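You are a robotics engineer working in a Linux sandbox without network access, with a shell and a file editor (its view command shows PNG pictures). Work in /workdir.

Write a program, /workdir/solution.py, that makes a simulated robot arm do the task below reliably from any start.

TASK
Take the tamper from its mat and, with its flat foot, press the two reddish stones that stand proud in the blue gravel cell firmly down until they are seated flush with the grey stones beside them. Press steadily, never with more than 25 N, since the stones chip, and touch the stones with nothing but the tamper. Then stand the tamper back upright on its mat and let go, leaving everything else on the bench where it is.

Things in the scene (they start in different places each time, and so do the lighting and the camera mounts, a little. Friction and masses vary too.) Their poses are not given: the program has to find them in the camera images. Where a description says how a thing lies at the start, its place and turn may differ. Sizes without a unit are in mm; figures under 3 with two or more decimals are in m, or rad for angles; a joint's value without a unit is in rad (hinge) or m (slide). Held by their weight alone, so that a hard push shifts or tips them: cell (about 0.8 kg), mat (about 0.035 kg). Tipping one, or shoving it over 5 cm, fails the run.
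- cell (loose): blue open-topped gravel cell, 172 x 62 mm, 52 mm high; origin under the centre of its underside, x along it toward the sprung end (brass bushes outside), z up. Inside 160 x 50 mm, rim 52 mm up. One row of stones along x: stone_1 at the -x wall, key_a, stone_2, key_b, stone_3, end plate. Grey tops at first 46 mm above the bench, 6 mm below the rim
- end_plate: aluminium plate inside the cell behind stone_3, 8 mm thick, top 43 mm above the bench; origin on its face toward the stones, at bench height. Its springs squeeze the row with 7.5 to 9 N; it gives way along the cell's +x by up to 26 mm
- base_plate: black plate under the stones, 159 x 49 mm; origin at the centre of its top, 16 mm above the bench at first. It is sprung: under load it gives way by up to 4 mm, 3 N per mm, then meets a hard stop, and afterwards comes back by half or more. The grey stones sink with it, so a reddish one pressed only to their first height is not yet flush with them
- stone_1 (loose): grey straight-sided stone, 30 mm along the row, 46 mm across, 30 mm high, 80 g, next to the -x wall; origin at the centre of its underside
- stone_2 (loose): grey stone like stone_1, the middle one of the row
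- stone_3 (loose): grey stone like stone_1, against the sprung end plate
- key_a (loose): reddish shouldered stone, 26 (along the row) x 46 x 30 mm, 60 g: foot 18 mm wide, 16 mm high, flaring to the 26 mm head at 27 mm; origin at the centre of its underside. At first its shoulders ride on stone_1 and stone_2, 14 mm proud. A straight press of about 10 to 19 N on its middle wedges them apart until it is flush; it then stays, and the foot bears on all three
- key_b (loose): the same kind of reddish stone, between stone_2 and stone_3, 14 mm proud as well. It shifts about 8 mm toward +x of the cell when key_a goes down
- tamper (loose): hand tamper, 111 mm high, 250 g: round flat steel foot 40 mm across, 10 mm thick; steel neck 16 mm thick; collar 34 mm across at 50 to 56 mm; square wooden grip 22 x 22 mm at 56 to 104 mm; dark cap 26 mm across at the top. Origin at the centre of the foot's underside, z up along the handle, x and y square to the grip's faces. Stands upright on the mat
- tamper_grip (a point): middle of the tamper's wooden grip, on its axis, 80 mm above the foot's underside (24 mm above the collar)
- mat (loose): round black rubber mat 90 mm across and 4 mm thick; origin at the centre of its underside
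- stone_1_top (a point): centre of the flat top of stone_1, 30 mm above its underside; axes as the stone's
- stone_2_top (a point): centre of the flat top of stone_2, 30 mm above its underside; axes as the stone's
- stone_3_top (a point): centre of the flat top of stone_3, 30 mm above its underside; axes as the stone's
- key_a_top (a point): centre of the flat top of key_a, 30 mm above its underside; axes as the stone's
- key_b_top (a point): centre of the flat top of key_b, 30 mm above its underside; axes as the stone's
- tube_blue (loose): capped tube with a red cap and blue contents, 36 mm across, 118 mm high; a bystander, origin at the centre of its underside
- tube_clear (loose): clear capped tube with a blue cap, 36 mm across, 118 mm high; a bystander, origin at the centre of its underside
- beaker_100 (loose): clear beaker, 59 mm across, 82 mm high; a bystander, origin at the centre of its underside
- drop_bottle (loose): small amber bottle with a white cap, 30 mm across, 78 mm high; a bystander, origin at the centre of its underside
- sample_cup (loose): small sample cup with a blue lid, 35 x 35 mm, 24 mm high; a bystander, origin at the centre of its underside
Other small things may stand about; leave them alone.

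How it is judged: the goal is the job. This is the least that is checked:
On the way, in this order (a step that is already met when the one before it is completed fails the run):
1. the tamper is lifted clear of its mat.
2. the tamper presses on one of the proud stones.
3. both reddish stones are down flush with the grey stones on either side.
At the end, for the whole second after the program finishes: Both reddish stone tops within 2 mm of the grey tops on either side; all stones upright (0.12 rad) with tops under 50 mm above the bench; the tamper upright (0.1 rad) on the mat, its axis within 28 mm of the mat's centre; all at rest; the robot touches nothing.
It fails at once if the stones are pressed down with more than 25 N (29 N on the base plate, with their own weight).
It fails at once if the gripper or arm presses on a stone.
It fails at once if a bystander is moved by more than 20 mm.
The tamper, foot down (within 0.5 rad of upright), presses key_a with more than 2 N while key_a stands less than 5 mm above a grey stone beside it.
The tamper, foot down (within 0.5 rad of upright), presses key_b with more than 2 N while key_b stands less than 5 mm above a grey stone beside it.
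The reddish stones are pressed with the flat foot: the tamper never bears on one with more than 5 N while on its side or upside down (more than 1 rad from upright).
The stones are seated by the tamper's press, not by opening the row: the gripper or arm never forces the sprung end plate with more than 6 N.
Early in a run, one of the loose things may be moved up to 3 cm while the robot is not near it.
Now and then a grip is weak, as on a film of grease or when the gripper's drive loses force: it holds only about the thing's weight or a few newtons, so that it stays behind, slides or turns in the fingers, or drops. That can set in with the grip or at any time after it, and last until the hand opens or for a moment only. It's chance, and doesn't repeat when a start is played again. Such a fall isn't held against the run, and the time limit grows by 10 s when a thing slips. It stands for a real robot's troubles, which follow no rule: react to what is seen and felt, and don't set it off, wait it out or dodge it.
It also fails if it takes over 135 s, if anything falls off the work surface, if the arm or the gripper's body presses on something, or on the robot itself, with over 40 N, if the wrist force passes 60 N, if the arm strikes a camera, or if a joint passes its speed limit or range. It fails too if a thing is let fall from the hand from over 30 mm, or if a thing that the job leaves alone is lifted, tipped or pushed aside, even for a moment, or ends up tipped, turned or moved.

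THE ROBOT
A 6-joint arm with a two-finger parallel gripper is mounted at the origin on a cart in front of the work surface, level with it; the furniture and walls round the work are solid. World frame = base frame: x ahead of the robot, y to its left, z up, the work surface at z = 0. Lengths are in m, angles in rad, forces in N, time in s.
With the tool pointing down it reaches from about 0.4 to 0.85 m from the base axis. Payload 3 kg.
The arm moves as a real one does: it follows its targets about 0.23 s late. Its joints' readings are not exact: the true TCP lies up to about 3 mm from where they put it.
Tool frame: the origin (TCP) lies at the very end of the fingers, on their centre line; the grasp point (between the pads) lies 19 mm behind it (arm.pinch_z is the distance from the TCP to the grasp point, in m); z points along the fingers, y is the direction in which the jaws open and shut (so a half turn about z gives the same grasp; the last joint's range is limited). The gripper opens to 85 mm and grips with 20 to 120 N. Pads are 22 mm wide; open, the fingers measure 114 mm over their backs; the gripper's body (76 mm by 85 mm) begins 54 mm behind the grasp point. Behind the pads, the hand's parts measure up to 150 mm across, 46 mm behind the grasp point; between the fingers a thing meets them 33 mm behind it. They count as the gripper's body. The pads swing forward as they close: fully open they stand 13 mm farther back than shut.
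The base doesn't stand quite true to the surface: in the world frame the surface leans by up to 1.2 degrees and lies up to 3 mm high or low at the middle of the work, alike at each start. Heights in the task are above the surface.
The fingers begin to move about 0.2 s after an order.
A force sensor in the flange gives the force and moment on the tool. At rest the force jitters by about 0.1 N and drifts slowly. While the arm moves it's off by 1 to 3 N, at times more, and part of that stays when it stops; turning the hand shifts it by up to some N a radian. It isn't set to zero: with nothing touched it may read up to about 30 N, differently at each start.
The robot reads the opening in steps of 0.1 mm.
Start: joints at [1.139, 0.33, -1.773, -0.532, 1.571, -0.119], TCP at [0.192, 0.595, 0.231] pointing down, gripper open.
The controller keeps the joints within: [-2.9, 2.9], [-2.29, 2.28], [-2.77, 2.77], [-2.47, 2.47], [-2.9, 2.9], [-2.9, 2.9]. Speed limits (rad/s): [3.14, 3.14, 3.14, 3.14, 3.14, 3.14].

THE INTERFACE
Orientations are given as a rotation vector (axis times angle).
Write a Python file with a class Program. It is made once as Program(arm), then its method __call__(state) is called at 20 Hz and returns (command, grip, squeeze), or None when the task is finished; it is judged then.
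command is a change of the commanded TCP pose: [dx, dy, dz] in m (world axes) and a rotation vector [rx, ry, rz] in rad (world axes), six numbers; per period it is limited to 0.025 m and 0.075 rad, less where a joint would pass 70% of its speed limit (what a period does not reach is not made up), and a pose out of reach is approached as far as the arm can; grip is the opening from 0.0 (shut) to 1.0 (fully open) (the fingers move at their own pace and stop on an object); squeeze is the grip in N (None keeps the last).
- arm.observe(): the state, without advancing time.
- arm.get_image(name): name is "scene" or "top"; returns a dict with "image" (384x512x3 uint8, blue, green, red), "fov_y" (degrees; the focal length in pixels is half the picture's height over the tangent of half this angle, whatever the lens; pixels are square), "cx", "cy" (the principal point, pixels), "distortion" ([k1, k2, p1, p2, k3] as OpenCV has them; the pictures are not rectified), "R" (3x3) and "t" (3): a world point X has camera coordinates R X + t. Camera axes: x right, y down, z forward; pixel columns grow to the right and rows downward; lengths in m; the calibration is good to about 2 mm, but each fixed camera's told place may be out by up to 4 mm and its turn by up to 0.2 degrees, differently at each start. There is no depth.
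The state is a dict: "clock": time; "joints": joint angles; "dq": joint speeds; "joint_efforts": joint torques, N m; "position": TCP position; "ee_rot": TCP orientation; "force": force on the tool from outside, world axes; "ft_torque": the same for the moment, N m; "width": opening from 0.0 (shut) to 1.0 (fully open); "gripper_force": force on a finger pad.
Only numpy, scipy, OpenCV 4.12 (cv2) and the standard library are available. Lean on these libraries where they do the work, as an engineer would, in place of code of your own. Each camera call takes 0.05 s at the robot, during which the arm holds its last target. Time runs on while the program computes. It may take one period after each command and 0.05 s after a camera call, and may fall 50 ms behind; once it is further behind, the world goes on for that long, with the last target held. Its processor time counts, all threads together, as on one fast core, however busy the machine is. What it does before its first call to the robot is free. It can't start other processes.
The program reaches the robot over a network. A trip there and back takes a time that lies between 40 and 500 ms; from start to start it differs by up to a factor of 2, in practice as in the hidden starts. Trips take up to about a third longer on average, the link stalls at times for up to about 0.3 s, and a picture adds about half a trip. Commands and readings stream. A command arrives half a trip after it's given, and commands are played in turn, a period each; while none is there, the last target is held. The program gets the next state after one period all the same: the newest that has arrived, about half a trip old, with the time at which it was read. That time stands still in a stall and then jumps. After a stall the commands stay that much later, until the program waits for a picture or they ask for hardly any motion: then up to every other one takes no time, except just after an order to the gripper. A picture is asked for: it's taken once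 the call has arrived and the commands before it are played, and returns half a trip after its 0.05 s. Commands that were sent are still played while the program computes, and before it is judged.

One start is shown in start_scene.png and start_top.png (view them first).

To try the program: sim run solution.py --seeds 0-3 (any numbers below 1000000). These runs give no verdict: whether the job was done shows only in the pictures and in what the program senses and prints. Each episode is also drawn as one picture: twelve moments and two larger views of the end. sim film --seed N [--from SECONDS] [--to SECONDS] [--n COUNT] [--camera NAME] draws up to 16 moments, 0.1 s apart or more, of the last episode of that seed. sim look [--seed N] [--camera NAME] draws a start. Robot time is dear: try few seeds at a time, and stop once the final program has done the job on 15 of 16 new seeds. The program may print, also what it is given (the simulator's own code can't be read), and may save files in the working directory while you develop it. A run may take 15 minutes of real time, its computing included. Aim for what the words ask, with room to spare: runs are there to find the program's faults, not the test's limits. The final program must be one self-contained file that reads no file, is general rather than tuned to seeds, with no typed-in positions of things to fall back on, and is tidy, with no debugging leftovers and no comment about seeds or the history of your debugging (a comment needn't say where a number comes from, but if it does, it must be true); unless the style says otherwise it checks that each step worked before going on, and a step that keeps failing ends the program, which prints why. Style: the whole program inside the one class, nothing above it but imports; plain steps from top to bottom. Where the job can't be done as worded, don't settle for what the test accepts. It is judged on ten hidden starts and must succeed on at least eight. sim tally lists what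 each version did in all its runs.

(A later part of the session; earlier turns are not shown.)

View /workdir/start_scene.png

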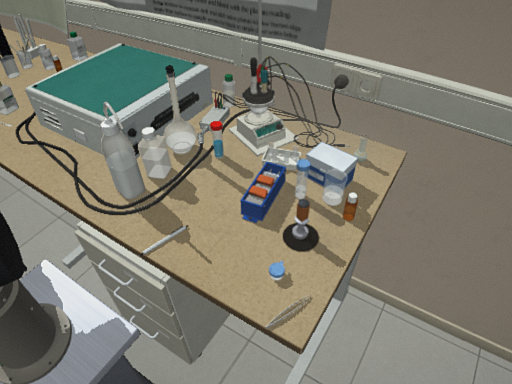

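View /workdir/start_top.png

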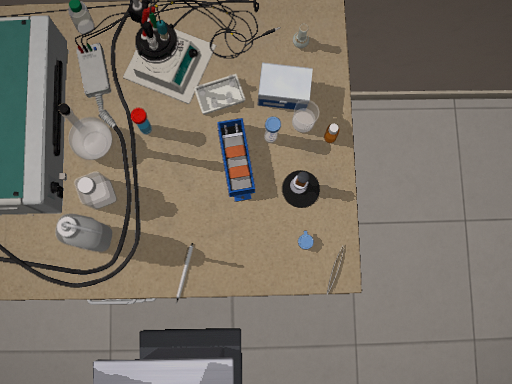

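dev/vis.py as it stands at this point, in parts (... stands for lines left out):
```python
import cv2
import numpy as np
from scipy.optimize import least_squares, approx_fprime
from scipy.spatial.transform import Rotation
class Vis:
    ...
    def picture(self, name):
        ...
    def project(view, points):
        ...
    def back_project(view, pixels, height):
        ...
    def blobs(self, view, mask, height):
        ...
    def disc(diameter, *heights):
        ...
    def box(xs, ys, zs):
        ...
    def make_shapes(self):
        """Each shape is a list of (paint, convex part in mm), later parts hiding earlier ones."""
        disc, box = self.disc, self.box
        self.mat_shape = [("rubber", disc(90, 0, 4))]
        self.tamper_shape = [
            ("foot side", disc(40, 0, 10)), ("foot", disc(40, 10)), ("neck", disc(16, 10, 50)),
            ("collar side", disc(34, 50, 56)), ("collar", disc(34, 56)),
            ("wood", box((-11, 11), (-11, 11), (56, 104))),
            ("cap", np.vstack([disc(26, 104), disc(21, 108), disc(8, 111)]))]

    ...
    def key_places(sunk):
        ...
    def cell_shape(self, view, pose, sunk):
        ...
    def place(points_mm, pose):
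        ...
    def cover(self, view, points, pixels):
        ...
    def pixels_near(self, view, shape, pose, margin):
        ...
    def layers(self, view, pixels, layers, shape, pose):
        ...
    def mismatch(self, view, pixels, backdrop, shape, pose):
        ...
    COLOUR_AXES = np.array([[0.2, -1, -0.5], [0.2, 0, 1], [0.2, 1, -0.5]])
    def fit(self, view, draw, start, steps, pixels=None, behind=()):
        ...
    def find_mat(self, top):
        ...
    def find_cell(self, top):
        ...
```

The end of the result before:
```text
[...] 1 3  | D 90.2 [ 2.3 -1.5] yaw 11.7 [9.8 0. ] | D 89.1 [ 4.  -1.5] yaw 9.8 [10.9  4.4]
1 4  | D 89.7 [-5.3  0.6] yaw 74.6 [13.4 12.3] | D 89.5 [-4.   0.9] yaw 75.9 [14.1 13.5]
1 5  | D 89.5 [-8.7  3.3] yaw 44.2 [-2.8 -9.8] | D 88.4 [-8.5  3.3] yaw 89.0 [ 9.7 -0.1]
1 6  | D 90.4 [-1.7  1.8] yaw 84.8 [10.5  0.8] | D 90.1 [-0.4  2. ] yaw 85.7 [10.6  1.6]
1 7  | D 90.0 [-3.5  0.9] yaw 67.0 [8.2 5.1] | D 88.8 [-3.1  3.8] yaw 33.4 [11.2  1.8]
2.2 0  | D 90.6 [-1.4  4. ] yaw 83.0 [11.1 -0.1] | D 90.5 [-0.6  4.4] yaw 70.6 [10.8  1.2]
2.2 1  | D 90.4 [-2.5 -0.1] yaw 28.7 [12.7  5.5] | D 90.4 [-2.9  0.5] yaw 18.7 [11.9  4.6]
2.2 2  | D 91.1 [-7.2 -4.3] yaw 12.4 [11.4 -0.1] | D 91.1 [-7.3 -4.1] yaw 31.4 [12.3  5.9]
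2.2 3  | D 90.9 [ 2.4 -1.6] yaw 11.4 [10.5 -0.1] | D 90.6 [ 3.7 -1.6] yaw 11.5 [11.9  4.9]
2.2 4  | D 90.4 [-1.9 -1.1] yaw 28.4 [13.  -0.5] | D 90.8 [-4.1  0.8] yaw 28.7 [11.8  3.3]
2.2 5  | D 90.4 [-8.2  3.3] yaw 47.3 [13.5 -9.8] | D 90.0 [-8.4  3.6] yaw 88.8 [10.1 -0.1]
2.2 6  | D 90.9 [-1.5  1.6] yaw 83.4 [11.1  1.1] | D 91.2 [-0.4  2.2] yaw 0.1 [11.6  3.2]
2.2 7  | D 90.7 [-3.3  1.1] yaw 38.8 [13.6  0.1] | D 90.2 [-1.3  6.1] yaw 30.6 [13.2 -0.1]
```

```bash
cd /workdir/dev; sed -i 's/box((-11, 11), (-11, 11), (56, 104))/box((-10.2, 10.2), (-10.2, 10.2), (56, 104))/' vis.py; OMP_NUM_THREADS=1 python3 t1.py | grep -o 'tamper-mat.*'
sed 's/class Vis/import pickle\nclass Program/' vis.py > exp.py; cat >> exp.py <<'E'

    def __init__(self, arm):
        self.arm=arm; self.make_shapes(); self.state=arm.observe()
        self.pos=np.array(self.state['position']); self.rot=Rotation.from_rotvec(self.state['ee_rot'])
        self.grip=0.7; self.squeeze=20; self.steps=self.run(); self.log=[]; self.pics={}; self.tag=''
    def __call__(self, state):
        self.state=state
        self.log.append((self.tag,self.pos.copy(),state))
        c=next(self.steps,None)
        if c is None:
            pickle.dump((self.log,self.pics),open('/workdir/dev/data/exp.pkl','wb')); return None
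        return c,self.grip,self.squeeze
    def step(self,pos,rot=None):
        rot=self.rot if rot is None else rot
        c=np.r_[pos-self.pos,(rot*self.rot.inv()).as_rotvec()]; self.pos=np.array(pos); self.rot=rot; return c
    def wait(self,t):
        for _ in range(round(t*20)): yield np.zeros(6)
    def move(self,goal,yaw=None,speed=.25,settle=True):
        p0,r0=self.pos,self.rot; goal=np.array(goal)
        turn=np.zeros(3) if yaw is None else (Rotation.from_euler('xz',[np.pi,yaw])*r0.inv()).as_rotvec()
        n=int(20*max(np.linalg.norm(goal-p0)/speed,np.linalg.norm(turn)/.7,.5))
        for s in (1-np.cos(np.linspace(0,np.pi,n+1)[1:]))/2:
            yield self.step(p0+s*(goal-p0),Rotation.from_rotvec(s*turn)*r0)
        if settle:
            yield from self.wait(1.3)
            print(self.tag,self.state['clock'],(self.state['position']-goal)*1e3,self.state['force'],self.state['width']*85)
    def snap(self,k):
        self.pics[k]=(self.picture('scene'),self.picture('top'),self.state)
    def run(self):
        self.tag='go'
        yield from self.move([.25,.5,.42],settle=False)
        yield from self.move([.45,.15,.42],0.3)
        self.snap('start'); top=self.pics['start'][1]; v=self
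        m0=v.find_mat(top); c0=v.find_cell(top)
        m,_=v.fit(top,lambda p:(v.mat_shape,np.r_[p,0,0]),m0[:2],[.002,.002])
        c,_=v.fit(top,lambda p:(v.cell_shape(top,c0,(0,0)),np.r_[p[:2],0,p[2]]),c0[[0,1,3]],[.002,.002,.03]); c=np.r_[c[:2],0,c[2]]
        t=min([v.fit(top,lambda p:(v.tamper_shape,np.r_[p[:2],.004,p[2]]),np.r_[m,y],[.002,.002,.2],behind=(v.mat_shape,np.r_[m,0,0])) for y in (0,.52,1.05)],key=lambda a:a[1])[0]
        yaw=(t[2]+.4+np.pi/4)%(np.pi/2)-np.pi/4-.4
        yield from self.move([*t[:2],.35],yaw,settle=False)
        yield from self.move([*t[:2],.15]); self.snap('hover')
        self.tag='down'; yield from self.move([*t[:2],.069],speed=.06); self.snap('pre')
        self.tag='close'; self.grip=0; yield from self.wait(2); print(self.state['width']*85,self.state['gripper_force'])
        self.squeeze=80; yield from self.wait(1); print(self.state['width']*85,self.state['gripper_force']); self.snap('held')
        self.tag='lift'; yield from self.move([*t[:2],.2],speed=.1); self.snap('up')
        k=self.place([-41,0,60],c)
        self.tag='carry'; yield from self.move([*k[:2],.2],speed=.15,settle=False)
        yield from self.move([*k[:2],.133],speed=.08); self.snap('over')
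        yield from self.wait(.5)
        f0=self.state['force'][2]; self.tag='press'; z0=None
        while self.state['force'][2]-f0<19 and self.pos[2]>.095:
            f=self.state['force'][2]-f0
            if z0 is None and f>5: z0=self.pos[2]
            d=0 if z0 is None else (z0-self.pos[2])*1e3
            xy=self.place([-41+np.interp(d,(1,12),(0,4)),0,0],c)[:2]
            yield self.step(np.r_[xy,self.pos[2]-(.0001 if z0 is None else .00003)])
        self.tag='hold'; yield from self.wait(2); self.snap('pressed')
        self.tag='back'
        for i in range(140): yield self.step(self.pos+[0,0,.00005])
        yield from self.move([*k[:2],.2],speed=.1); self.snap('after')
E
cd ..; time sim run dev/exp.py --seeds 1
cat > dev/pl.py <<'E'
import pickle,numpy as np
log,pics=pickle.load(open('/workdir/dev/data/exp.pkl','rb'))
np.set_printoptions(precision=2,suppress=True,linewidth=200)
L=[l for l in log if l[0] in('press','hold','back')]; f0=L[0][2]['force']; t0=L[0][2]['ft_torque']
for tag,p,s in L[::10]: print(tag,'%.2f cmd %.2f meas %.2f'%(s['clock'],p[2]*1e3,s['position'][2]*1e3),(s['position']-p)[:2]*1e3,s['force']-f0,s['ft_torque']-t0,'%.1f'%(s['width']*85))
for tag,p,s in [l for l in log if l[0] in('close','lift')][::4]: print(tag,'%.2f %.1f'%(s['clock'],s['position'][2]*1e3),s['force'],'%.1f %.1f'%(s['width']*85,s['gripper_force']))
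E
python3 dev/pl.py
```

```text
tamper-mat [-1.7  4.2] 79.8 [(80, 21876), (80, 21863), (80, 21873)] 0.24 0.60
tamper-mat [-0.7  4.3] 73.8 [(82, 44059), (81, 44007), (74, 43962)] 0.32 0.60
tamper-mat [-2.9  0.3] 13.9 [(14, 16091), (19, 16549), (62, 20717)] 0.17 0.60
tamper-mat [-2.9  0.1] 14.7 [(15, 47134), (15, 47002), (45, 55665)] 0.32 0.68
tamper-mat [-7.4 -3.9] 13.9 [(14, 25725), (14, 25856), (14, 25894)] 0.19 0.75
tamper-mat [-7.2 -3.9] 15.1 [(15, 44636), (42, 47027), (42, 47128)] 0.37 0.36
tamper-mat [ 2.4 -1.5] 11.4 [(11, 26403), (11, 26368), (11, 26438)] 0.28 0.53
tamper-mat [ 3.8 -1.6] 7.9 [(8, 82436), (23, 82654), (23, 85486)] 0.28 0.46
tamper-mat [-5.3  0.5] 30.0 [(30, 24359), (30, 24889), (33, 25095)] 0.30 0.65
tamper-mat [-4.2  0.9] 30.6 [(88, 80549), (31, 74073), (30, 76248)] 0.24 0.60
tamper-mat [-8.8  3.5] 89.5 [(5, 21109), (5, 21108), (85, 20628)] 0.29 0.84
tamper-mat [-8.4  3.5] 3.7 [(4, 63862), (5, 63969), (63, 74632)] 0.27 0.31
tamper-mat [-1.8  1.9] 85.6 [(86, 14613), (86, 14580), (85, 14583)] 0.48 0.57
tamper-mat [-0.5  1.9] 86.3 [(86, 61396), (31, 70082), (86, 62097)] 0.26 0.39
tamper-mat [-6.8  1.6] 40.6 [(23, 32021), (22, 32383), (56, 31194)] 0.25 1.09
tamper-mat [-3.6  3.6] 37.3 [(21, 174003), (39, 170714), (38, 170962)] 0.32 1.02
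seed 1: ran (59.17 s, 0.88 s of it while the program computed)
  peaks (forces smoothed over 0.04 s; joint_speed as a share of its limit): {'wrist_N': 24.68, 'joint_speed': 0.44}
  printed:
    go 3.5833 [-0.09885637  0.25736785  0.519053  ] [-2.45272715 -7.11405221 -3.57742618] 59.51990632318501
      cell score 0.50  cell score 0.88go 9.3 [-0.13022562 -0.11631106  0.71891226] [-1.92512474 -7.8746264  -2.67525674] 59.51990632318501
    down 13.0417 [-0.04766996  0.17596989  0.5813232 ] [-2.59004234 -7.59582567 -1.9123565 ] 59.51990632318501
    21.634192037470726 26.130549609661102
    21.013114754098357 79.4844138622284
    lift 20.9083 [-0.00714584  0.34227069  0.50761961] [-2.24386921 -8.71290045 -5.90240878] 21.013114754098357
    carry 25.2417 [-0.02731858  0.16333776  0.60369333] [-1.50261354 -7.794924   -4.90051564] 21.013114754098357
    back 56.5667 [-0.06718118  0.21949328  0.53732258] [-1.54887847 -7.82176474 -6.15743879] 21.013114754098357
seed 1 drawn, picture: /workdir/pics/film_9_1.png
1 run
press 26.93 cmd 132.90 meas 133.58 [-0.06  0.17] [0. 0. 0.] [0. 0. 0.] 21.0
press 27.43 cmd 131.90 meas 133.56 [-0.06  0.17] [-0.07  0.03 -0.17] [-0.   -0.   -0.01] 21.0
press 27.93 cmd 130.90 meas 132.29 [-0.31  0.27] [-0.16  0.61 -0.62] [0.01 0.01 0.01] 21.0
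press 28.43 cmd 129.90 meas 131.72 [0.08 0.11] [-0.23 -0.45 -0.76] [-0.01 -0.01 -0.02] 21.0
press 28.93 cmd 128.90 meas 130.50 [-0.06  0.46] [-0.15  0.17 -0.92] [-0.01  0.01  0.  ] 21.0
press 29.43 cmd 127.90 meas 129.86 [0.3  0.31] [-0.56  0.17 -0.47] [ 0. -0.  0.] 21.0
press 29.93 cmd 126.90 meas 128.62 [0.07 0.41] [-0.51 -0.06 -0.33] [-0.   -0.02 -0.01] 21.0
press 30.43 cmd 125.90 meas 127.40 [-0.17  0.5 ] [-0.21  0.33 -0.24] [ 0.02 -0.01  0.02] 21.0
press 30.93 cmd 124.90 meas 126.74 [0.19 0.37] [-0.04  0.44 -0.33] [ 0.   -0.01  0.  ] 21.0
press 31.43 cmd 124.11 meas 125.96 [0.27 0.31] [-0.77 -0.95  6.99] [-0.29 -0.02 -0.01] 21.0
press 31.93 cmd 123.81 meas 125.22 [0.34 0.3 ] [-2.33  0.18  9.38] [-0.08  0.28  0.  ] 21.0
press 32.43 cmd 123.51 meas 124.92 [0.36 0.28] [-2.91  0.51 10.28] [-0.03  0.35  0.  ] 21.0
press 32.93 cmd 123.21 meas 124.67 [0.39 0.27] [-3.16  0.27 11.14] [0.02 0.39 0.01] 21.0
press 33.43 cmd 122.91 meas 124.42 [0.33 0.24] [-3.67  0.33 11.81] [0.06 0.48 0.01] 21.0
press 33.93 cmd 122.61 meas 124.12 [0.28 0.17] [-4.06  0.59 12.29] [ 0.1   0.62 -0.  ] 21.0
press 34.43 cmd 122.31 meas 123.83 [0.25 0.11] [-4.15  0.59 12.97] [ 0.15  0.71 -0.02] 21.0
press 34.93 cmd 122.01 meas 123.52 [0.21 0.05] [-4.14  0.3  13.39] [ 0.12  0.73 -0.02] 21.0
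press 35.43 cmd 121.71 meas 123.23 [ 0.18 -0.02] [-4.52  0.69 14.15] [ 0.15  0.76 -0.02] 21.0
press 35.93 cmd 121.41 meas 122.92 [ 0.14 -0.09] [-4.23  0.63 13.97] [ 0.1   0.73 -0.01] 21.0
press 36.43 cmd 121.11 meas 122.62 [ 0.12 -0.14] [-4.35  0.54 14.11] [ 0.12  0.72 -0.  ] 21.0
press 36.92 cmd 120.81 meas 122.34 [ 0.09 -0.21] [-3.99  0.42 14.99] [ 0.19  0.76 -0.01] 21.0
press 37.43 cmd 120.51 meas 122.00 [ 0.03 -0.26] [-3.76  1.08 14.32] [0.24 0.68 0.02] 21.0
press 37.93 cmd 120.21 meas 121.68 [-0.02 -0.31] [-3.09  1.46 13.24] [0.24 0.56 0.01] 21.0
press 38.43 cmd 119.91 meas 121.40 [-0.02 -0.4 ] [-2.42  0.58 14.62] [0.19 0.52 0.01] 21.0
press 38.93 cmd 119.61 meas 121.07 [-0.13 -0.44] [-1.21  0.63 16.31] [0.01 0.21 0.02] 21.0
press 39.43 cmd 119.31 meas 120.77 [-0.09 -0.25] [-1.48 -0.37 15.2 ] [-0.33  0.26  0.  ] 21.0
press 39.93 cmd 119.01 meas 120.48 [-0.08 -0.21] [-2.74 -0.05 15.28] [-0.16  0.42 -0.01] 21.0
press 40.43 cmd 118.71 meas 120.13 [-0.19 -0.22] [-1.24 -0.53 15.83] [-0.33 -0.01  0.01] 21.0
press 40.93 cmd 118.41 meas 119.89 [-0.13 -0.3 ] [-2.13  0.97 16.15] [ 0.1   0.34 -0.  ] 21.0
press 41.43 cmd 118.11 meas 119.52 [-0.28 -0.32] [-0.32  0.31 16.43] [-0.15 -0.21  0.02] 21.0
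press 41.93 cmd 117.81 meas 119.29 [-0.2 -0.4] [-1.78  1.58 17.3 ] [0.24 0.14 0.03] 21.0
press 42.43 cmd 117.51 meas 119.02 [-0.21 -0.47] [-1.49  1.65 17.76] [0.29 0.09 0.01] 21.0
press 42.93 cmd 117.21 meas 118.71 [-0.25 -0.53] [-1.35  1.42 16.69] [ 0.26 -0.06  0.02] 21.0
press 43.43 cmd 116.91 meas 118.39 [-0.29 -0.58] [-0.88  1.5  16.51] [ 0.25 -0.2   0.02] 21.0
press 43.93 cmd 116.61 meas 118.09 [-0.24 -0.32] [-0.3  -2.33 16.03] [-0.59 -0.17 -0.  ] 21.0
hold 44.43 cmd 116.34 meas 117.93 [-0.18 -0.32] [-1.96 -1.5  19.69] [-0.42  0.25  0.  ] 21.0
hold 44.93 cmd 116.34 meas 117.76 [-0.07 -0.31] [-2.46 -1.88 21.29] [-0.34  0.49  0.01] 21.0
hold 45.42 cmd 116.34 meas 117.75 [-0.05 -0.3 ] [-2.83 -1.83 21.71] [-0.32  0.55  0.01] 21.0
hold 45.93 cmd 116.34 meas 117.72 [-0.06 -0.32] [-2.64 -1.71 21.02] [-0.34  0.46  0.01] 21.0
back 47.57 cmd 116.39 meas 117.72 [-0.06 -0.32] [-2.77 -1.89 21.14] [-0.33  0.47 -0.01] 21.0
back 48.07 cmd 116.89 meas 117.73 [-0.06 -0.31] [-2.75 -2.07 20.96] [-0.32  0.48  0.02] 21.0
back 48.57 cmd 117.39 meas 117.72 [-0.06 -0.31] [-2.68 -2.14 21.35] [-0.32  0.47  0.01] 21.0
back 49.07 cmd 117.89 meas 117.72 [-0.06 -0.31] [-2.37 -2.19 21.36] [-0.33  0.46  0.02] 21.0
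back 49.57 cmd 118.39 meas 117.73 [-0.06 -0.31] [-2.35 -1.91 21.31] [-0.33  0.45  0.02] 21.0
back 50.07 cmd 118.89 meas 117.72 [-0.06 -0.31] [-2.58 -1.9  21.28] [-0.35  0.46  0.03] 21.0
back 50.57 cmd 119.39 meas 117.72 [-0.06 -0.32] [-2.6  -2.19 21.65] [-0.34  0.47  0.02] 21.0
back 51.07 cmd 119.89 meas 117.73 [-0.06 -0.31] [-2.53 -1.93 21.54] [-0.32  0.47  0.01] 21.0
back 51.57 cmd 120.39 meas 117.51 [-0.29 -0.33] [ 1.42 -2.82 25.39] [-0.55 -0.55  0.04] 21.0
back 52.07 cmd 120.89 meas 117.67 [-0.66 -0.24] [ 4.33 -4.95 15.77] [-1.05 -1.33 -0.01] 21.0
back 52.57 cmd 121.39 meas 117.74 [-0.97 -0.12] [ 4.8  -4.29 13.18] [-0.94 -1.38 -0.04] 21.0
back 53.07 cmd 121.89 meas 117.84 [-1.26  0.  ] [ 4.23 -3.52 11.08] [-0.77 -1.29 -0.04] 21.0
back 53.57 cmd 122.39 meas 117.92 [-1.58  0.13] [ 4.  -2.7  8.6] [-0.66 -1.24 -0.04] 21.0
back 54.07 cmd 122.89 meas 117.99 [-2.18  0.38] [ 2.12 -1.45  5.54] [-0.34 -0.79 -0.02] 21.0
back 54.57 cmd 124.18 meas 122.71 [-0.46  0.53] [-1.62 -0.42 -1.14] [ 0.    0.   -0.01] 21.0
back 55.07 cmd 187.32 meas 125.05 [1.77 1.12] [-1.04 -0.18 -1.69] [ 0.    0.01 -0.01] 21.0
back 55.57 cmd 200.00 meas 178.49 [1.43 1.55] [ 0.03  0.77 -0.43] [0.   0.   0.01] 21.0
back 56.07 cmd 200.00 meas 200.10 [0.32 1.97] [-0.39  0.16 -0.86] [-0.01 -0.02 -0.  ] 21.0
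back 56.57 cmd 200.00 meas 200.54 [-0.07  0.22] [-0.01  0.   -1.23] [-0.   -0.   -0.01] 21.0
close 14.22 69.6 [-2.54 -7.5  -2.11] 59.5 0.0
close 14.43 69.6 [-2.37 -7.64 -2.15] 59.5 0.0
close 14.62 69.6 [-2.59 -7.58 -2.17] 59.5 0.0
close 14.82 69.6 [-2.6  -7.83 -1.94] 45.1 0.0
close 15.03 69.4 [ -3.82 -10.52  -5.69] 21.6 26.2
close 15.22 69.4 [-2.4  -8.35 -4.97] 21.6 26.1
close 15.43 69.4 [-2.22 -8.47 -5.03] 21.6 26.1
close 15.62 69.4 [-2.23 -8.46 -5.3 ] 21.6 26.1
close 15.82 69.4 [-2.49 -8.15 -5.21] 21.6 26.1
close 16.02 69.4 [-2.57 -8.35 -5.  ] 21.6 26.1
close 16.23 69.4 [-2.83 -8.32 -4.98] 21.6 26.1
close 16.43 69.4 [-2.49 -8.58 -5.26] 21.6 26.1
close 16.62 69.4 [-2.62 -8.36 -5.06] 21.0 79.5
close 16.82 69.4 [-2.9  -8.62 -4.98] 21.0 79.5
close 17.02 69.4 [-3.01 -8.4  -5.1 ] 21.0 79.5
lift 18.36 69.4 [-2.85 -8.17 -5.02] 21.0 79.5
lift 18.56 69.4 [-2.89 -8.62 -5.16] 21.0 79.5
lift 18.76 69.4 [-2.74 -8.66 -4.91] 21.0 79.5
lift 18.96 70.8 [-1.76 -8.69 -5.93] 21.0 79.5
lift 19.16 83.4 [-3.48 -7.92 -7.05] 21.0 79.5
lift 19.36 107.3 [-1.5  -7.82 -6.79] 21.0 79.5
lift 19.56 136.6 [-1.9  -8.03 -6.07] 21.0 79.5
lift 19.76 164.7 [-1.7  -7.85 -5.84] 21.0 79.5
lift 19.96 185.1 [-2.36 -7.43 -5.57] 21.0 79.5
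lift 20.16 196.1 [-2.05 -7.21 -5.62] 21.0 79.5
lift 20.36 199.3 [-2.85 -7.34 -6.7 ] 21.0 79.5
lift 20.56 200.2 [-1.99 -8.28 -6.32] 21.0 79.5
lift 20.76 200.5 [-2.21 -8.57 -5.45] 21.0 79.5

real	3m41.168s
user	0m0.039s
sys	0m0.021s
```

View /workdir/pics/film_9_1.png

```bash
cd /workdir/dev; cp data/exp.pkl data/exp1.pkl; cat > z3.py <<'E'
import pickle,cv2,numpy as np
log,pics=pickle.load(open('data/exp.pkl','rb'))
A=[np.vstack([cv2.resize(p[0]['image'][100:280,190:320],None,fx=3.5,fy=3.5,interpolation=cv2.INTER_CUBIC),cv2.resize(p[1]['image'][100:250,150:340],(455,340))]) for k,p in pics.items()]
cv2.imwrite('z.png',np.vstack([np.hstack(A[:4]),np.hstack(A[4:])])); print(list(pics))
np.set_printoptions(precision=2,suppress=True,linewidth=200)
L=[l for l in log if l[0] in('press','hold','back')]; f0=L[0][2]['force']; q0=L[0][2]['joints']
for tag,p,s in L:
  if 30.8<s['clock']<31.6 or 43.6<s['clock']<44.8 or 51<s['clock']<52.3: print(tag,'%.2f cmd %.2f meas %.2f'%(s['clock'],p[2]*1e3,s['position'][2]*1e3),s['force']-f0,(s['joints']-q0)*1e3,s['joint_efforts'])
E
python3 z3.py; python3 -c "import matplotlib"
```

View /workdir/dev/z.png

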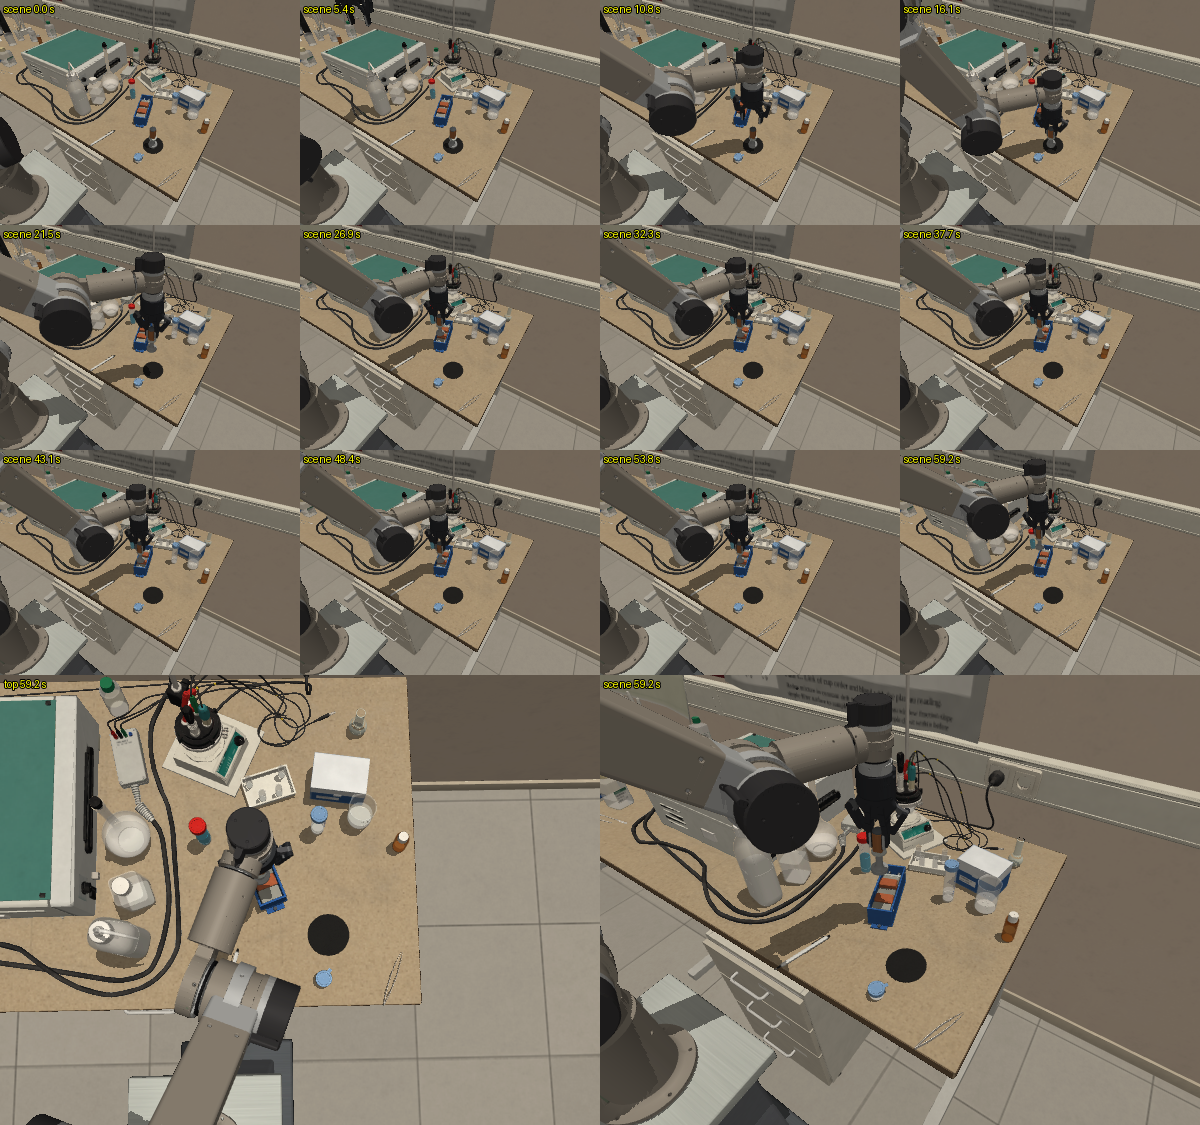

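```text
['start', 'hover', 'pre', 'held', 'up', 'over', 'pressed', 'after']
press 30.82 cmd 125.10 meas 126.88 [-0.1   0.79 -0.47] [  0.    17.68  -5.5  -23.33   1.17  -0.01] [ 14.69  -7.67   1.11 -13.87  -0.92   1.33]
press 30.88 cmd 125.00 meas 126.80 [-0.21  0.46  0.04] [  0.02  17.99  -5.5  -23.74   1.16   0.01] [ 14.72  -7.69   0.63 -13.89  -1.     1.32]
press 30.93 cmd 124.90 meas 126.74 [-0.04  0.44 -0.33] [  0.01  18.24  -5.5  -24.08   1.17   0.01] [ 14.69  -7.7    0.15 -13.85  -1.04   1.34]
press 30.98 cmd 124.80 meas 126.66 [-0.04  0.2  -0.21] [  0.    18.52  -5.51 -24.43   1.16  -0.  ] [ 14.69  -7.7   -0.39 -13.88  -1.1    1.33]
press 31.03 cmd 124.70 meas 126.60 [-0.32  0.14 -0.4 ] [ -0.01  18.78  -5.5  -24.77   1.17   0.  ] [ 14.69  -7.7   -0.96 -13.88  -1.16   1.32]
press 31.08 cmd 124.60 meas 126.55 [-0.67  0.83  0.41] [  0.01  19.03  -5.5  -25.15   1.17  -0.  ] [ 14.67  -7.35  -1.58 -13.78  -1.23   1.31]
press 31.13 cmd 124.50 meas 126.45 [-0.43 -0.06  1.45] [  0.    19.22  -5.76 -25.66   1.14   0.01] [ 14.64  -6.14   1.18 -13.31  -1.27   1.32]
press 31.18 cmd 124.40 meas 126.35 [ 0.11 -0.07  3.19] [  0.01  19.38  -6.25 -26.46   1.15  -0.  ] [ 14.66  -5.64   0.52 -12.55  -1.33   1.35]
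press 31.23 cmd 124.30 meas 126.30 [-0.58 -0.02  4.52] [  0.02  19.55  -6.36 -26.87   1.15  -0.  ] [ 14.66  -5.15   0.25 -12.51  -1.39   1.33]
press 31.28 cmd 124.20 meas 126.25 [-0.82 -0.25  5.59] [ -0.01  19.77  -6.37 -27.16   1.15  -0.01] [ 14.65  -4.71  -0.02 -12.38  -1.46   1.34]
press 31.33 cmd 124.17 meas 126.17 [-0.89 -0.15  5.68] [ -0.    20.02  -6.39 -27.44   1.15   0.  ] [ 14.67  -4.45  -0.23 -12.23  -1.51   1.33]
press 31.38 cmd 124.14 meas 126.07 [-0.56 -1.    6.29] [ -0.    20.29  -6.44 -27.76   1.12   0.01] [ 14.63  -4.34  -0.35 -12.16  -1.55   1.31]
press 31.43 cmd 124.11 meas 125.96 [-0.77 -0.95  6.99] [ -0.    20.59  -6.46 -28.06   1.11  -0.01] [ 14.66  -4.16  -0.58 -12.03  -1.63   1.32]
press 31.48 cmd 124.08 meas 125.86 [-0.94 -0.69  7.7 ] [ -0.01  20.87  -6.52 -28.38   1.12   0.  ] [ 14.64  -3.82  -0.82 -11.87  -1.67   1.33]
press 31.53 cmd 124.05 meas 125.77 [-1.2  -0.86  7.87] [  0.    21.14  -6.57 -28.74   1.12   0.  ] [ 14.63  -3.66  -0.87 -11.85  -1.67   1.33]
press 31.58 cmd 124.02 meas 125.68 [-1.58 -0.81  8.36] [ -0.01  21.4   -6.64 -29.1    1.11  -0.  ] [ 14.64  -3.54  -0.89 -11.84  -1.69   1.33]
press 43.63 cmd 116.79 meas 118.26 [-0.23  1.44 16.56] [  1.35  44.36  -7.63 -53.89  -0.08   2.12] [19.    0.17  3.82 -9.6  -1.14  1.52]
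press 43.68 cmd 116.76 meas 118.25 [-0.11 -1.21 16.11] [  1.68  44.45  -7.62 -54.04  -0.23   2.13] [15.4   0.21  3.86 -9.43 -1.14  1.52]
press 43.73 cmd 116.73 meas 118.21 [ 0.01 -2.11 14.67] [  1.89  44.58  -7.61 -54.12  -0.27   2.14] [16.47 -0.29  3.89 -9.54 -1.14  1.54]
press 43.78 cmd 116.70 meas 118.16 [ 0.23 -1.62 14.91] [  1.91  44.69  -7.61 -54.2   -0.26   2.14] [16.46 -0.32  3.92 -9.56 -1.12  1.54]
press 43.83 cmd 116.67 meas 118.14 [ 0.21 -2.07 15.48] [  1.96  44.79  -7.61 -54.32  -0.27   2.13] [16.44  0.03  3.94 -9.39 -1.14  1.55]
press 43.88 cmd 116.64 meas 118.10 [ 0.18 -2.13 15.59] [  1.96  44.89  -7.61 -54.4   -0.25   2.14] [16.45 -0.07  3.97 -9.47 -1.12  1.53]
press 43.93 cmd 116.61 meas 118.09 [-0.3  -2.33 16.03] [  2.01  44.96  -7.62 -54.55  -0.26   2.13] [16.45  0.2   4.01 -9.35 -1.15  1.56]
press 43.98 cmd 116.58 meas 118.07 [-0.26 -1.98 16.05] [  2.02  45.04  -7.62 -54.65  -0.26   2.13] [16.45  0.06  4.04 -9.44 -1.13  1.56]
press 44.02 cmd 116.55 meas 118.05 [-0.38 -2.04 16.82] [  2.03  45.11  -7.61 -54.71  -0.27   2.14] [16.43  0.35  4.07 -9.33 -1.14  1.54]
press 44.08 cmd 116.52 meas 118.04 [-0.7  -2.15 17.54] [  2.05  45.19  -7.63 -54.88  -0.27   2.15] [16.42  0.61  4.08 -9.29 -1.13  1.56]
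press 44.13 cmd 116.49 meas 118.03 [-1.18 -2.04 17.59] [  2.08  45.25  -7.61 -54.98  -0.27   2.12] [16.39  0.83  4.13 -9.25 -1.14  1.59]
press 44.18 cmd 116.46 meas 118.00 [-1.06 -1.79 17.99] [  2.08  45.35  -7.61 -55.07  -0.26   2.13] [16.41  0.76  4.17 -9.26 -1.11  1.57]
press 44.23 cmd 116.43 meas 117.99 [-1.27 -1.97 18.2 ] [  2.1   45.42  -7.6  -55.2   -0.26   2.13] [16.39  0.98  4.19 -9.2  -1.13  1.59]
press 44.28 cmd 116.40 meas 117.98 [-1.37 -1.78 18.45] [  2.12  45.49  -7.61 -55.32  -0.26   2.13] [16.38  1.18  4.21 -9.14 -1.13  1.58]
press 44.33 cmd 116.37 meas 117.96 [-1.17 -1.71 18.43] [  2.13  45.56  -7.6  -55.39  -0.25   2.12] [16.4   1.14  4.26 -9.2  -1.15  1.58]
press 44.38 cmd 116.34 meas 117.94 [-1.73 -1.56 19.11] [  2.16  45.65  -7.61 -55.52  -0.27   2.12] [16.39  1.33  4.28 -9.09 -1.13  1.6 ]
hold 44.43 cmd 116.34 meas 117.93 [-1.96 -1.5  19.69] [  2.16  45.71  -7.6  -55.64  -0.26   2.13] [16.37  1.54  4.31 -9.05 -1.12  1.61]
hold 44.48 cmd 116.34 meas 117.90 [-1.66 -1.96 19.54] [  2.16  45.8   -7.59 -55.72  -0.27   2.14] [16.4   1.48  4.33 -9.1  -1.11  1.61]
hold 44.53 cmd 116.34 meas 117.88 [-1.7  -1.46 19.95] [  2.2   45.89  -7.61 -55.85  -0.25   2.13] [16.38  1.68  4.35 -9.02 -1.14  1.6 ]
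hold 44.58 cmd 116.34 meas 117.87 [-1.88 -1.85 19.83] [  2.18  45.95  -7.59 -55.93  -0.27   2.12] [16.44  1.53  4.39 -9.08 -1.12  1.61]
hold 44.63 cmd 116.34 meas 117.86 [-2.   -1.79 19.88] [  2.21  46.03  -7.59 -56.06  -0.26   2.13] [16.4   1.84  4.42 -8.96 -1.14  1.63]
hold 44.68 cmd 116.34 meas 117.84 [-2.16 -1.84 20.1 ] [  2.22  46.11  -7.6  -56.17  -0.29   2.13] [16.4   2.05  4.46 -8.91 -1.12  1.65]
hold 44.73 cmd 116.34 meas 117.80 [-1.94 -1.79 20.45] [  2.23  46.21  -7.6  -56.25  -0.26   2.13] [16.45  2.    4.5  -8.92 -1.11  1.62]
hold 44.78 cmd 116.34 meas 117.80 [-2.61 -1.69 20.81] [  2.24  46.28  -7.59 -56.39  -0.27   2.12] [16.4   2.21  4.53 -8.86 -1.15  1.64]
back 51.02 cmd 119.84 meas 117.72 [-2.26 -2.1  21.45] [  2.26  46.56  -7.59 -56.73  -0.27   2.12] [ 16.41 -47.21  11.69   7.34  -1.16   1.65]
back 51.07 cmd 119.89 meas 117.73 [-2.53 -1.93 21.54] [  2.26  46.54  -7.6  -56.73  -0.26   2.14] [ 16.44 -48.04  11.82   7.59  -1.13   1.65]
back 51.12 cmd 119.94 meas 117.72 [-2.63 -1.96 21.15] [  2.25  46.55  -7.59 -56.73  -0.26   2.13] [ 16.42 -48.84  11.96   7.88  -1.13   1.63]
back 51.17 cmd 119.99 meas 117.69 [-1.87 -2.52 24.82] [  2.23  46.52  -7.55 -56.45  -0.28   2.12] [ 16.41 -49.67  12.06   6.8   -1.13   1.64]
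back 51.22 cmd 120.04 meas 117.60 [-0.71 -1.91 24.46] [  2.08  46.53  -7.55 -56.08  -0.22   2.12] [ 16.41 -50.5   12.22   7.12  -1.12   1.65]
back 51.27 cmd 120.09 meas 117.58 [-0.87 -2.03 24.82] [  2.09  46.53  -7.54 -56.01  -0.23   2.13] [ 16.41 -51.32  12.32   7.34  -1.13   1.66]
back 51.32 cmd 120.14 meas 117.57 [-0.3  -2.24 25.78] [  2.1   46.53  -7.54 -55.94  -0.23   2.13] [ 16.4  -52.13  12.45   7.55  -1.14   1.64]
back 51.37 cmd 120.19 meas 117.56 [ 0.07 -2.38 25.46] [  2.09  46.52  -7.54 -55.88  -0.23   2.12] [ 16.42 -52.95  12.56   7.64  -1.13   1.66]
back 51.42 cmd 120.24 meas 117.55 [ 0.36 -2.23 25.81] [  2.09  46.52  -7.53 -55.82  -0.23   2.12] [ 16.41 -53.79  12.69   7.84  -1.12   1.66]
back 51.47 cmd 120.29 meas 117.54 [ 0.01 -2.4  26.04] [  2.08  46.52  -7.53 -55.75  -0.24   2.13] [ 16.41 -54.6   12.81   7.97  -1.13   1.65]
back 51.52 cmd 120.34 meas 117.52 [ 0.23 -2.66 26.67] [  2.06  46.53  -7.52 -55.67  -0.23   2.13] [ 16.42 -55.44  12.93   8.09  -1.13   1.66]
back 51.57 cmd 120.39 meas 117.51 [ 1.42 -2.82 25.39] [  2.06  46.48  -7.53 -55.55  -0.23   2.12] [ 16.4  -52.39  13.05   8.18  -1.15   1.64]
back 51.62 cmd 120.44 meas 117.58 [ 2.17 -3.07 20.68] [  1.98  46.06  -7.55 -54.88  -0.24   2.11] [ 16.41 -52.02  13.17   7.09  -1.14   1.66]
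back 51.67 cmd 120.49 meas 117.61 [ 2.7  -3.3  19.21] [  2.    45.89  -7.55 -54.56  -0.24   2.12] [ 16.41 -52.92  13.33   7.13  -1.12   1.64]
back 51.72 cmd 120.54 meas 117.61 [ 3.43 -3.68 18.46] [  1.99  45.79  -7.56 -54.38  -0.24   2.12] [ 16.43 -53.26  13.42   7.1   -1.13   1.67]
back 51.77 cmd 120.59 meas 117.62 [ 3.42 -3.77 18.15] [  2.    45.7   -7.55 -54.15  -0.25   2.12] [ 16.43 -53.48  13.56   7.05  -1.12   1.64]
back 51.82 cmd 120.64 meas 117.63 [ 3.72 -4.   17.73] [  1.99  45.59  -7.55 -53.96  -0.25   2.13] [ 16.43 -53.7   13.71   7.02  -1.12   1.65]
back 51.87 cmd 120.69 meas 117.64 [ 4.04 -4.23 17.58] [  1.98  45.49  -7.54 -53.76  -0.26   2.13] [ 16.42 -53.9   13.81   6.99  -1.12   1.67]
back 51.92 cmd 120.74 meas 117.64 [ 4.03 -4.07 17.33] [  1.99  45.41  -7.56 -53.56  -0.26   2.13] [ 16.4  -54.1   13.94   6.91  -1.14   1.66]
back 51.97 cmd 120.79 meas 117.64 [ 4.03 -4.2  16.84] [  1.98  45.31  -7.56 -53.35  -0.26   2.13] [ 16.43 -54.33  14.08   6.9   -1.15   1.66]
back 52.02 cmd 120.84 meas 117.65 [ 4.09 -4.48 16.12] [  1.99  45.21  -7.56 -53.15  -0.26   2.14] [ 16.44 -54.52  14.17   6.85  -1.11   1.65]
back 52.07 cmd 120.89 meas 117.67 [ 4.33 -4.95 15.77] [  1.99  45.1   -7.56 -52.96  -0.27   2.13] [ 16.41 -54.74  14.3    6.8   -1.12   1.64]
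back 52.12 cmd 120.94 meas 117.67 [ 4.59 -4.93 15.35] [  1.98  45.01  -7.57 -52.77  -0.28   2.14] [ 16.38 -54.96  14.44   6.75  -1.14   1.66]
back 52.17 cmd 120.99 meas 117.68 [ 4.7  -4.92 14.72] [  1.97  44.91  -7.56 -52.57  -0.28   2.14] [ 16.41 -55.15  14.57   6.73  -1.12   1.65]
back 52.22 cmd 121.04 meas 117.69 [ 4.93 -4.9  14.36] [  1.99  44.82  -7.56 -52.36  -0.29   2.14] [ 16.43 -55.38  14.68   6.69  -1.14   1.67]
back 52.27 cmd 121.09 meas 117.69 [ 5.05 -5.42 14.06] [  1.98  44.72  -7.58 -52.17  -0.29   2.13] [ 16.42 -55.56  14.81   6.66  -1.12   1.65]
Traceback (most recent call last):
  File "<string>", line 1, in <module>
    import matplotlib
ModuleNotFoundError: No module named 'matplotlib'
```

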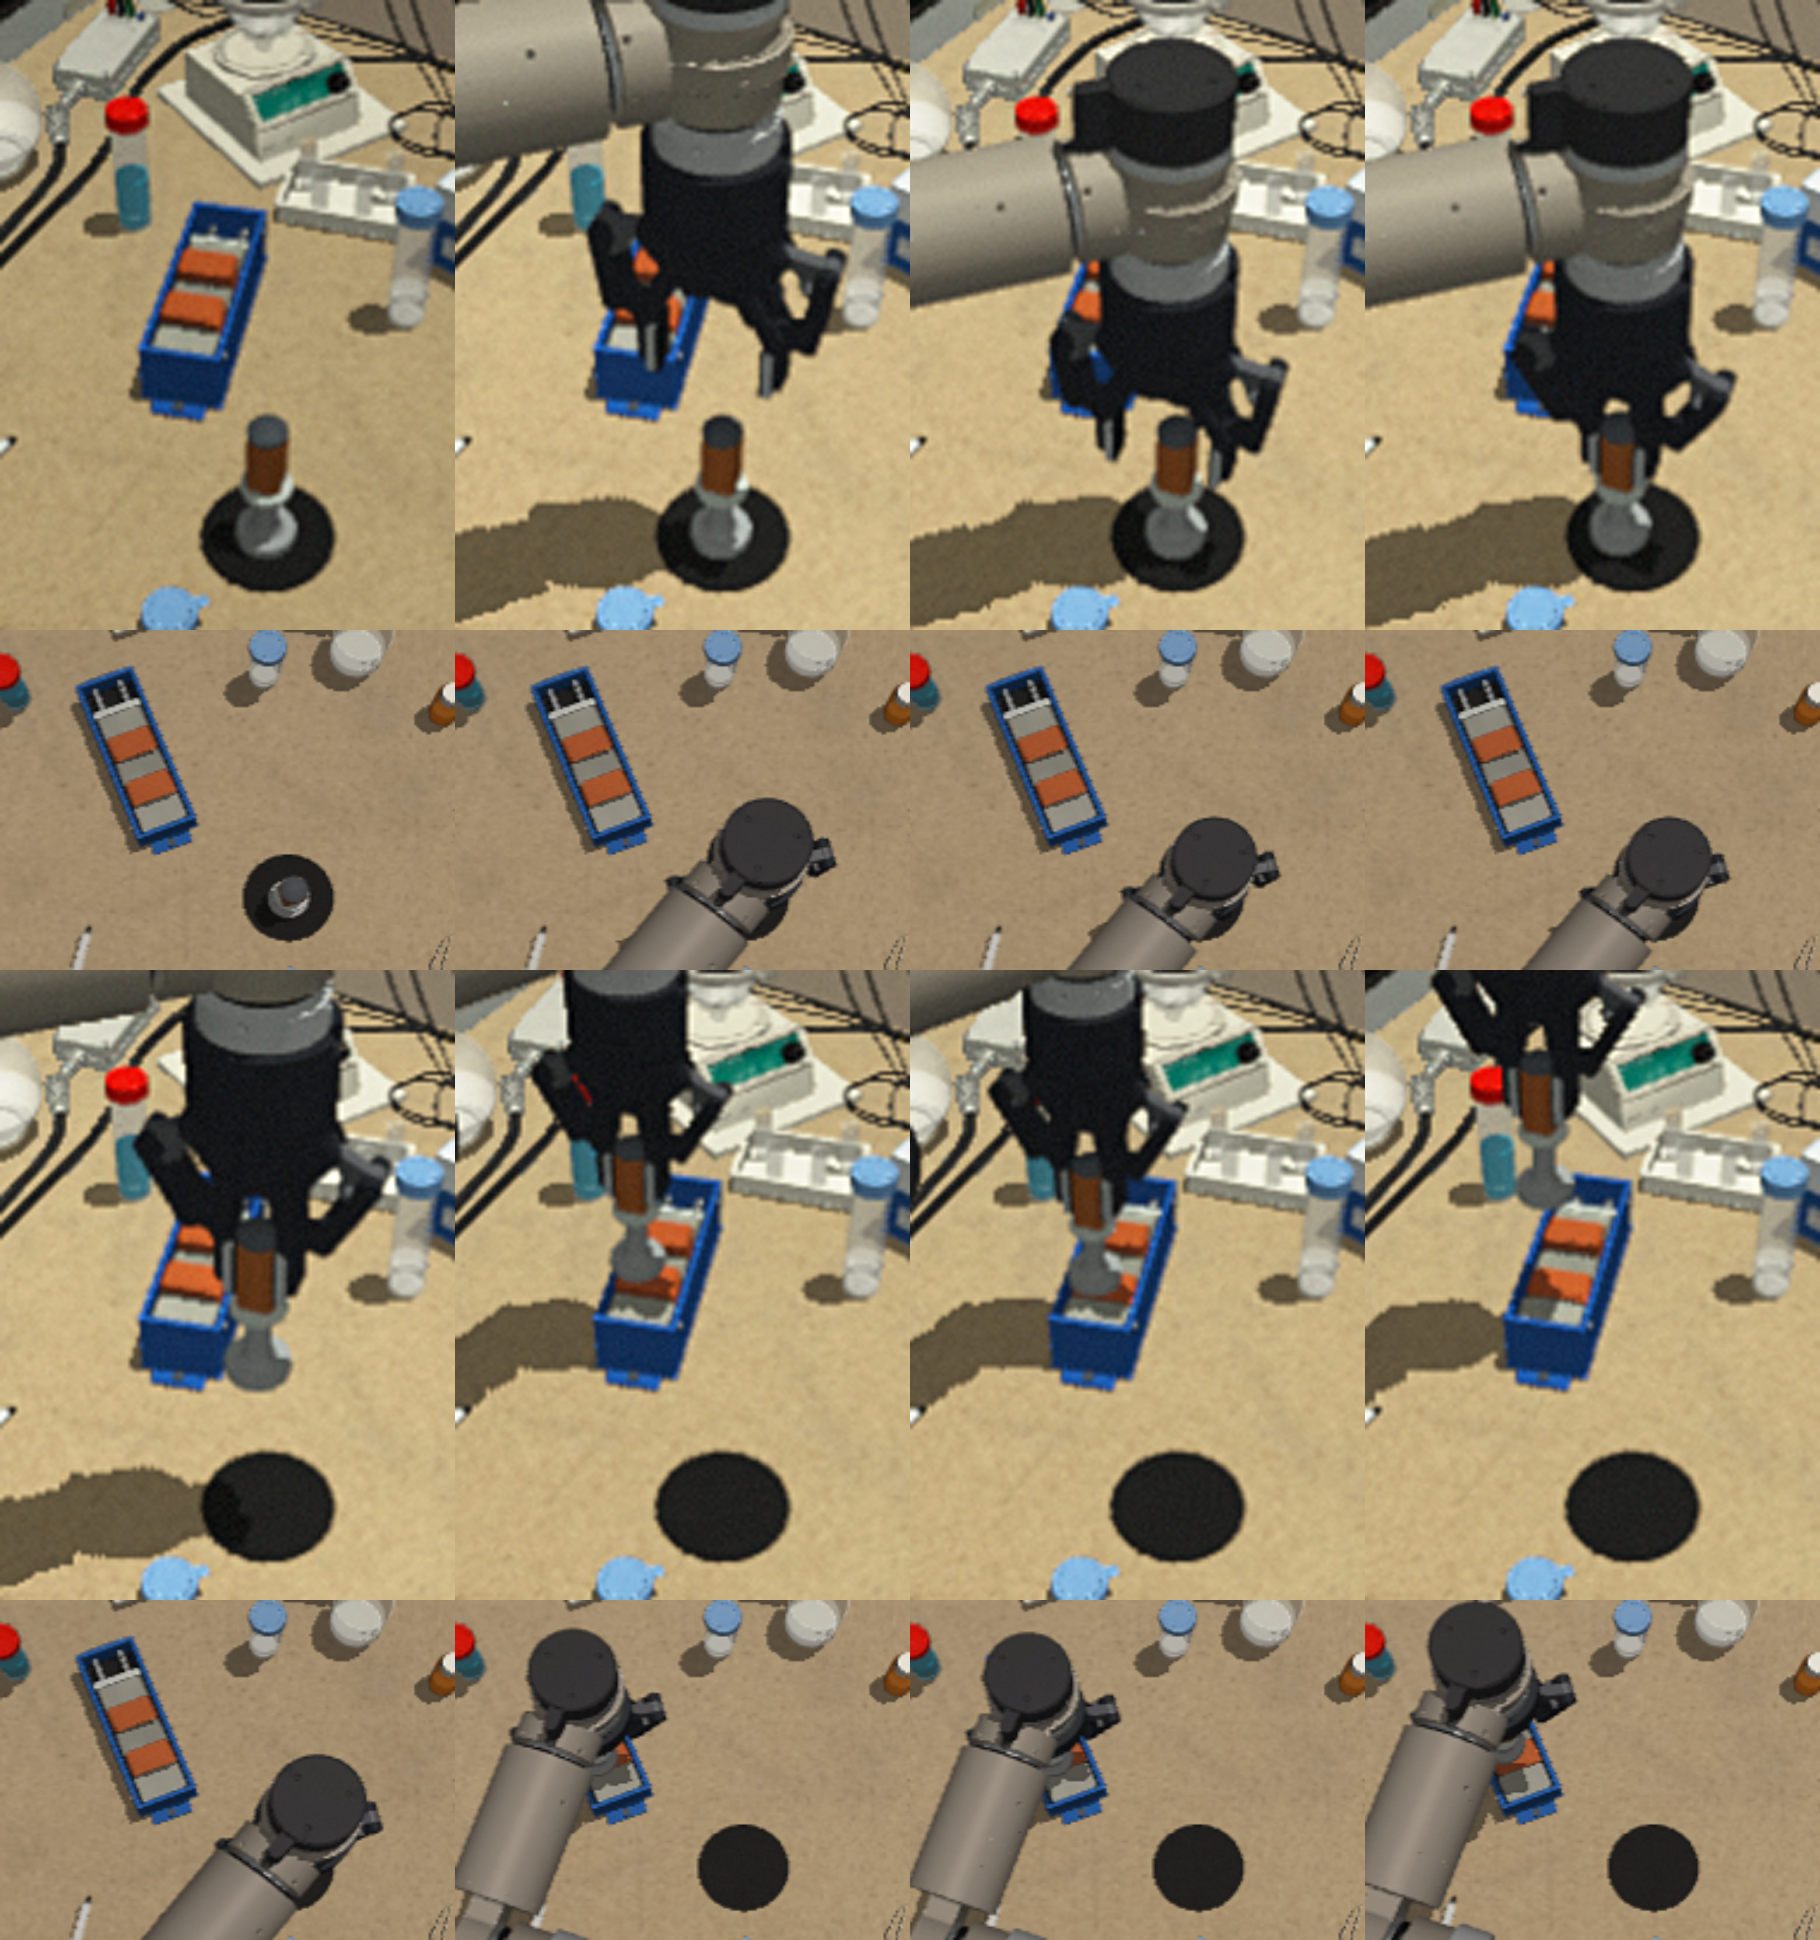

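```bash
cd /workdir/dev; cat > t3.py <<'E'
import pickle,numpy as np,cv2
from vis import *
np.set_printoptions(precision=3,suppress=True,linewidth=200)
log,pics=pickle.load(open('data/exp1.pkl','rb'))
S=[l[2] for l in log]; q=np.array([s['joints'] for s in S]); P=np.array([s['position'] for s in S]); Z=Rotation.from_rotvec([s['ee_rot'] for s in S]).apply([0,0,1])
r=P[:,0]*np.cos(q[:,0])+P[:,1]*np.sin(q[:,0])
a2,a3,a4=q[:,1],q[:,1]-q[:,2],q[:,1]-q[:,2]+q[:,3]
print(a4.std(),q[-1])
A=np.c_[np.exp(-1j*a2),np.exp(-1j*a3),np.exp(-1j*a4),a2*0+1]
x,res,*_=np.linalg.lstsq(A,r+1j*P[:,2],rcond=None); print(x,np.abs(A@x-r-1j*P[:,2]).max())
v=Vis(); v.make_shapes()
for k in ('start','hover','pre','held'):
    view=pics[k][0]
    m,_=v.fit(view,lambda p:(v.mat_shape,np.r_[p,0,0]),[.44,-.263],[.002,.002])
    for n,mar in ((2,3),(4,2)):
        px=v.pixels_near(view,v.tamper_shape[:n],np.r_[m,.004,0],mar+1)
        t,_=v.fit(view,lambda p:(v.tamper_shape,np.r_[p[:2],.004,.25]),m,[.002,.002],px,behind=(v.mat_shape,np.r_[m,0,0]))
        print(k,m*1e3,n,t*1e3,pics[k][2]['position']*1e3)
c0=np.array([.5877,-.12,0,.37])
for k in ('start','over','after'):
    view=pics[k][0]
    c,_=v.fit(view,lambda p:(v.cell_shape(view,c0,p[3:]),np.r_[p[:2],0,p[2]]),np.r_[c0[[0,1,3]],2,2],[.002,.002,.03,2,2]); print(k,c*[1e3,1e3,57.3,1,1])
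    if k=='over':
        cp=np.r_[c[:2],0,c[2]]; key=v.place([-41,0,67],cp)
        px=v.pixels_near(view,v.tamper_shape[:2],np.r_[key,0],5)
        t,_=v.fit(view,lambda p:(v.tamper_shape,np.r_[p[:2],.067,.25]),key[:2],[.002,.002],px,behind=(v.cell_shape(view,cp,(0,0)),cp))
        print(' foot',t*1e3,'key',key*1e3,pics[k][2]['position']*1e3)
for s in range(8):
    d=pickle.load(open(f'data/s{s}.pkl','rb'))
    v.arm=type('A',(),{'get_image':lambda s,n:d[n+'1']})()
    top,sc=v.picture('top'),v.picture('scene'); m=v.find_mat(top)
    o=[]
    for view,z in ((sc,.075),(top,.113),(sc,.113)):
        u=v.project(view,np.r_[m[:2]-[.003,0],z])[0].round().astype(int); h=cv2.cvtColor(cv2.blur(view['image'],(3,3)),cv2.COLOR_BGR2HSV); o+=[h[u[1],u[0]],np.median(h[...,2])]
    print(*o)
E
OMP_NUM_THREADS=1 python3 t3.py
```

```text
0.002553583919399769 [-0.365  0.225 -2.039 -0.694  1.571 -0.612]
[0.   +0.362j 0.   +0.315j 0.227+0.232j 0.   +0.276j] 1.315615935459772e-07
start [ 442.108 -265.25 ] 2 [ 439.791 -265.632] [449.901 150.257 420.519]
start [ 442.108 -265.25 ] 4 [ 439.675 -265.049] [449.901 150.257 420.519]
hover [ 441.647 -264.522] 2 [ 440.288 -265.442] [ 434.872 -260.063  150.719]
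hover [ 441.647 -264.522] 4 [ 439.892 -264.8  ] [ 434.872 -260.063  150.719]
pre [ 441.868 -264.23 ] 2 [ 440.384 -264.959] [ 434.954 -259.771   69.581]
pre [ 441.868 -264.23 ] 4 [ 439.862 -264.81 ] [ 434.954 -259.771   69.581]
held [ 441.857 -264.117] 2 [ 438.988 -257.343] [ 434.896 -259.53    69.436]
held [ 441.857 -264.117] 4 [ 439.058 -256.625] [ 434.896 -259.53    69.436]
start [ 587.839 -119.882   21.185    2.15     3.309]
over [ 588.138 -118.879   21.339    3.69     5.088]
 foot [ 547.271 -126.511] key [ 549.949 -133.797   67.   ] [ 545.07  -128.887  133.604]
after [ 588.13  -119.111   21.437   12.858   11.639]
[ 14 143  82] 118.0 [115  19  81] 138.0 [98 13 81] 118.0
[ 12 197  75] 120.0 [102  16  80] 140.0 [100  33  70] 120.0
[ 14 192  73] 109.0 [113  28  82] 145.0 [ 19  28 101] 109.0
[ 15 181  52] 107.0 [115  21  72] 132.0 [105  35  73] 107.0
[ 13 157  78] 113.0 [99 22 80] 128.0 [72 15 83] 113.0
[ 14 192  61] 112.0 [130  11  67] 123.0 [111  23  77] 112.0
[ 14 153  90] 120.0 [140  19  79] 114.0 [128  23  88] 120.0
[ 13 146  63] 109.0 [116  25  71] 118.0 [120   9  83] 109.0
```

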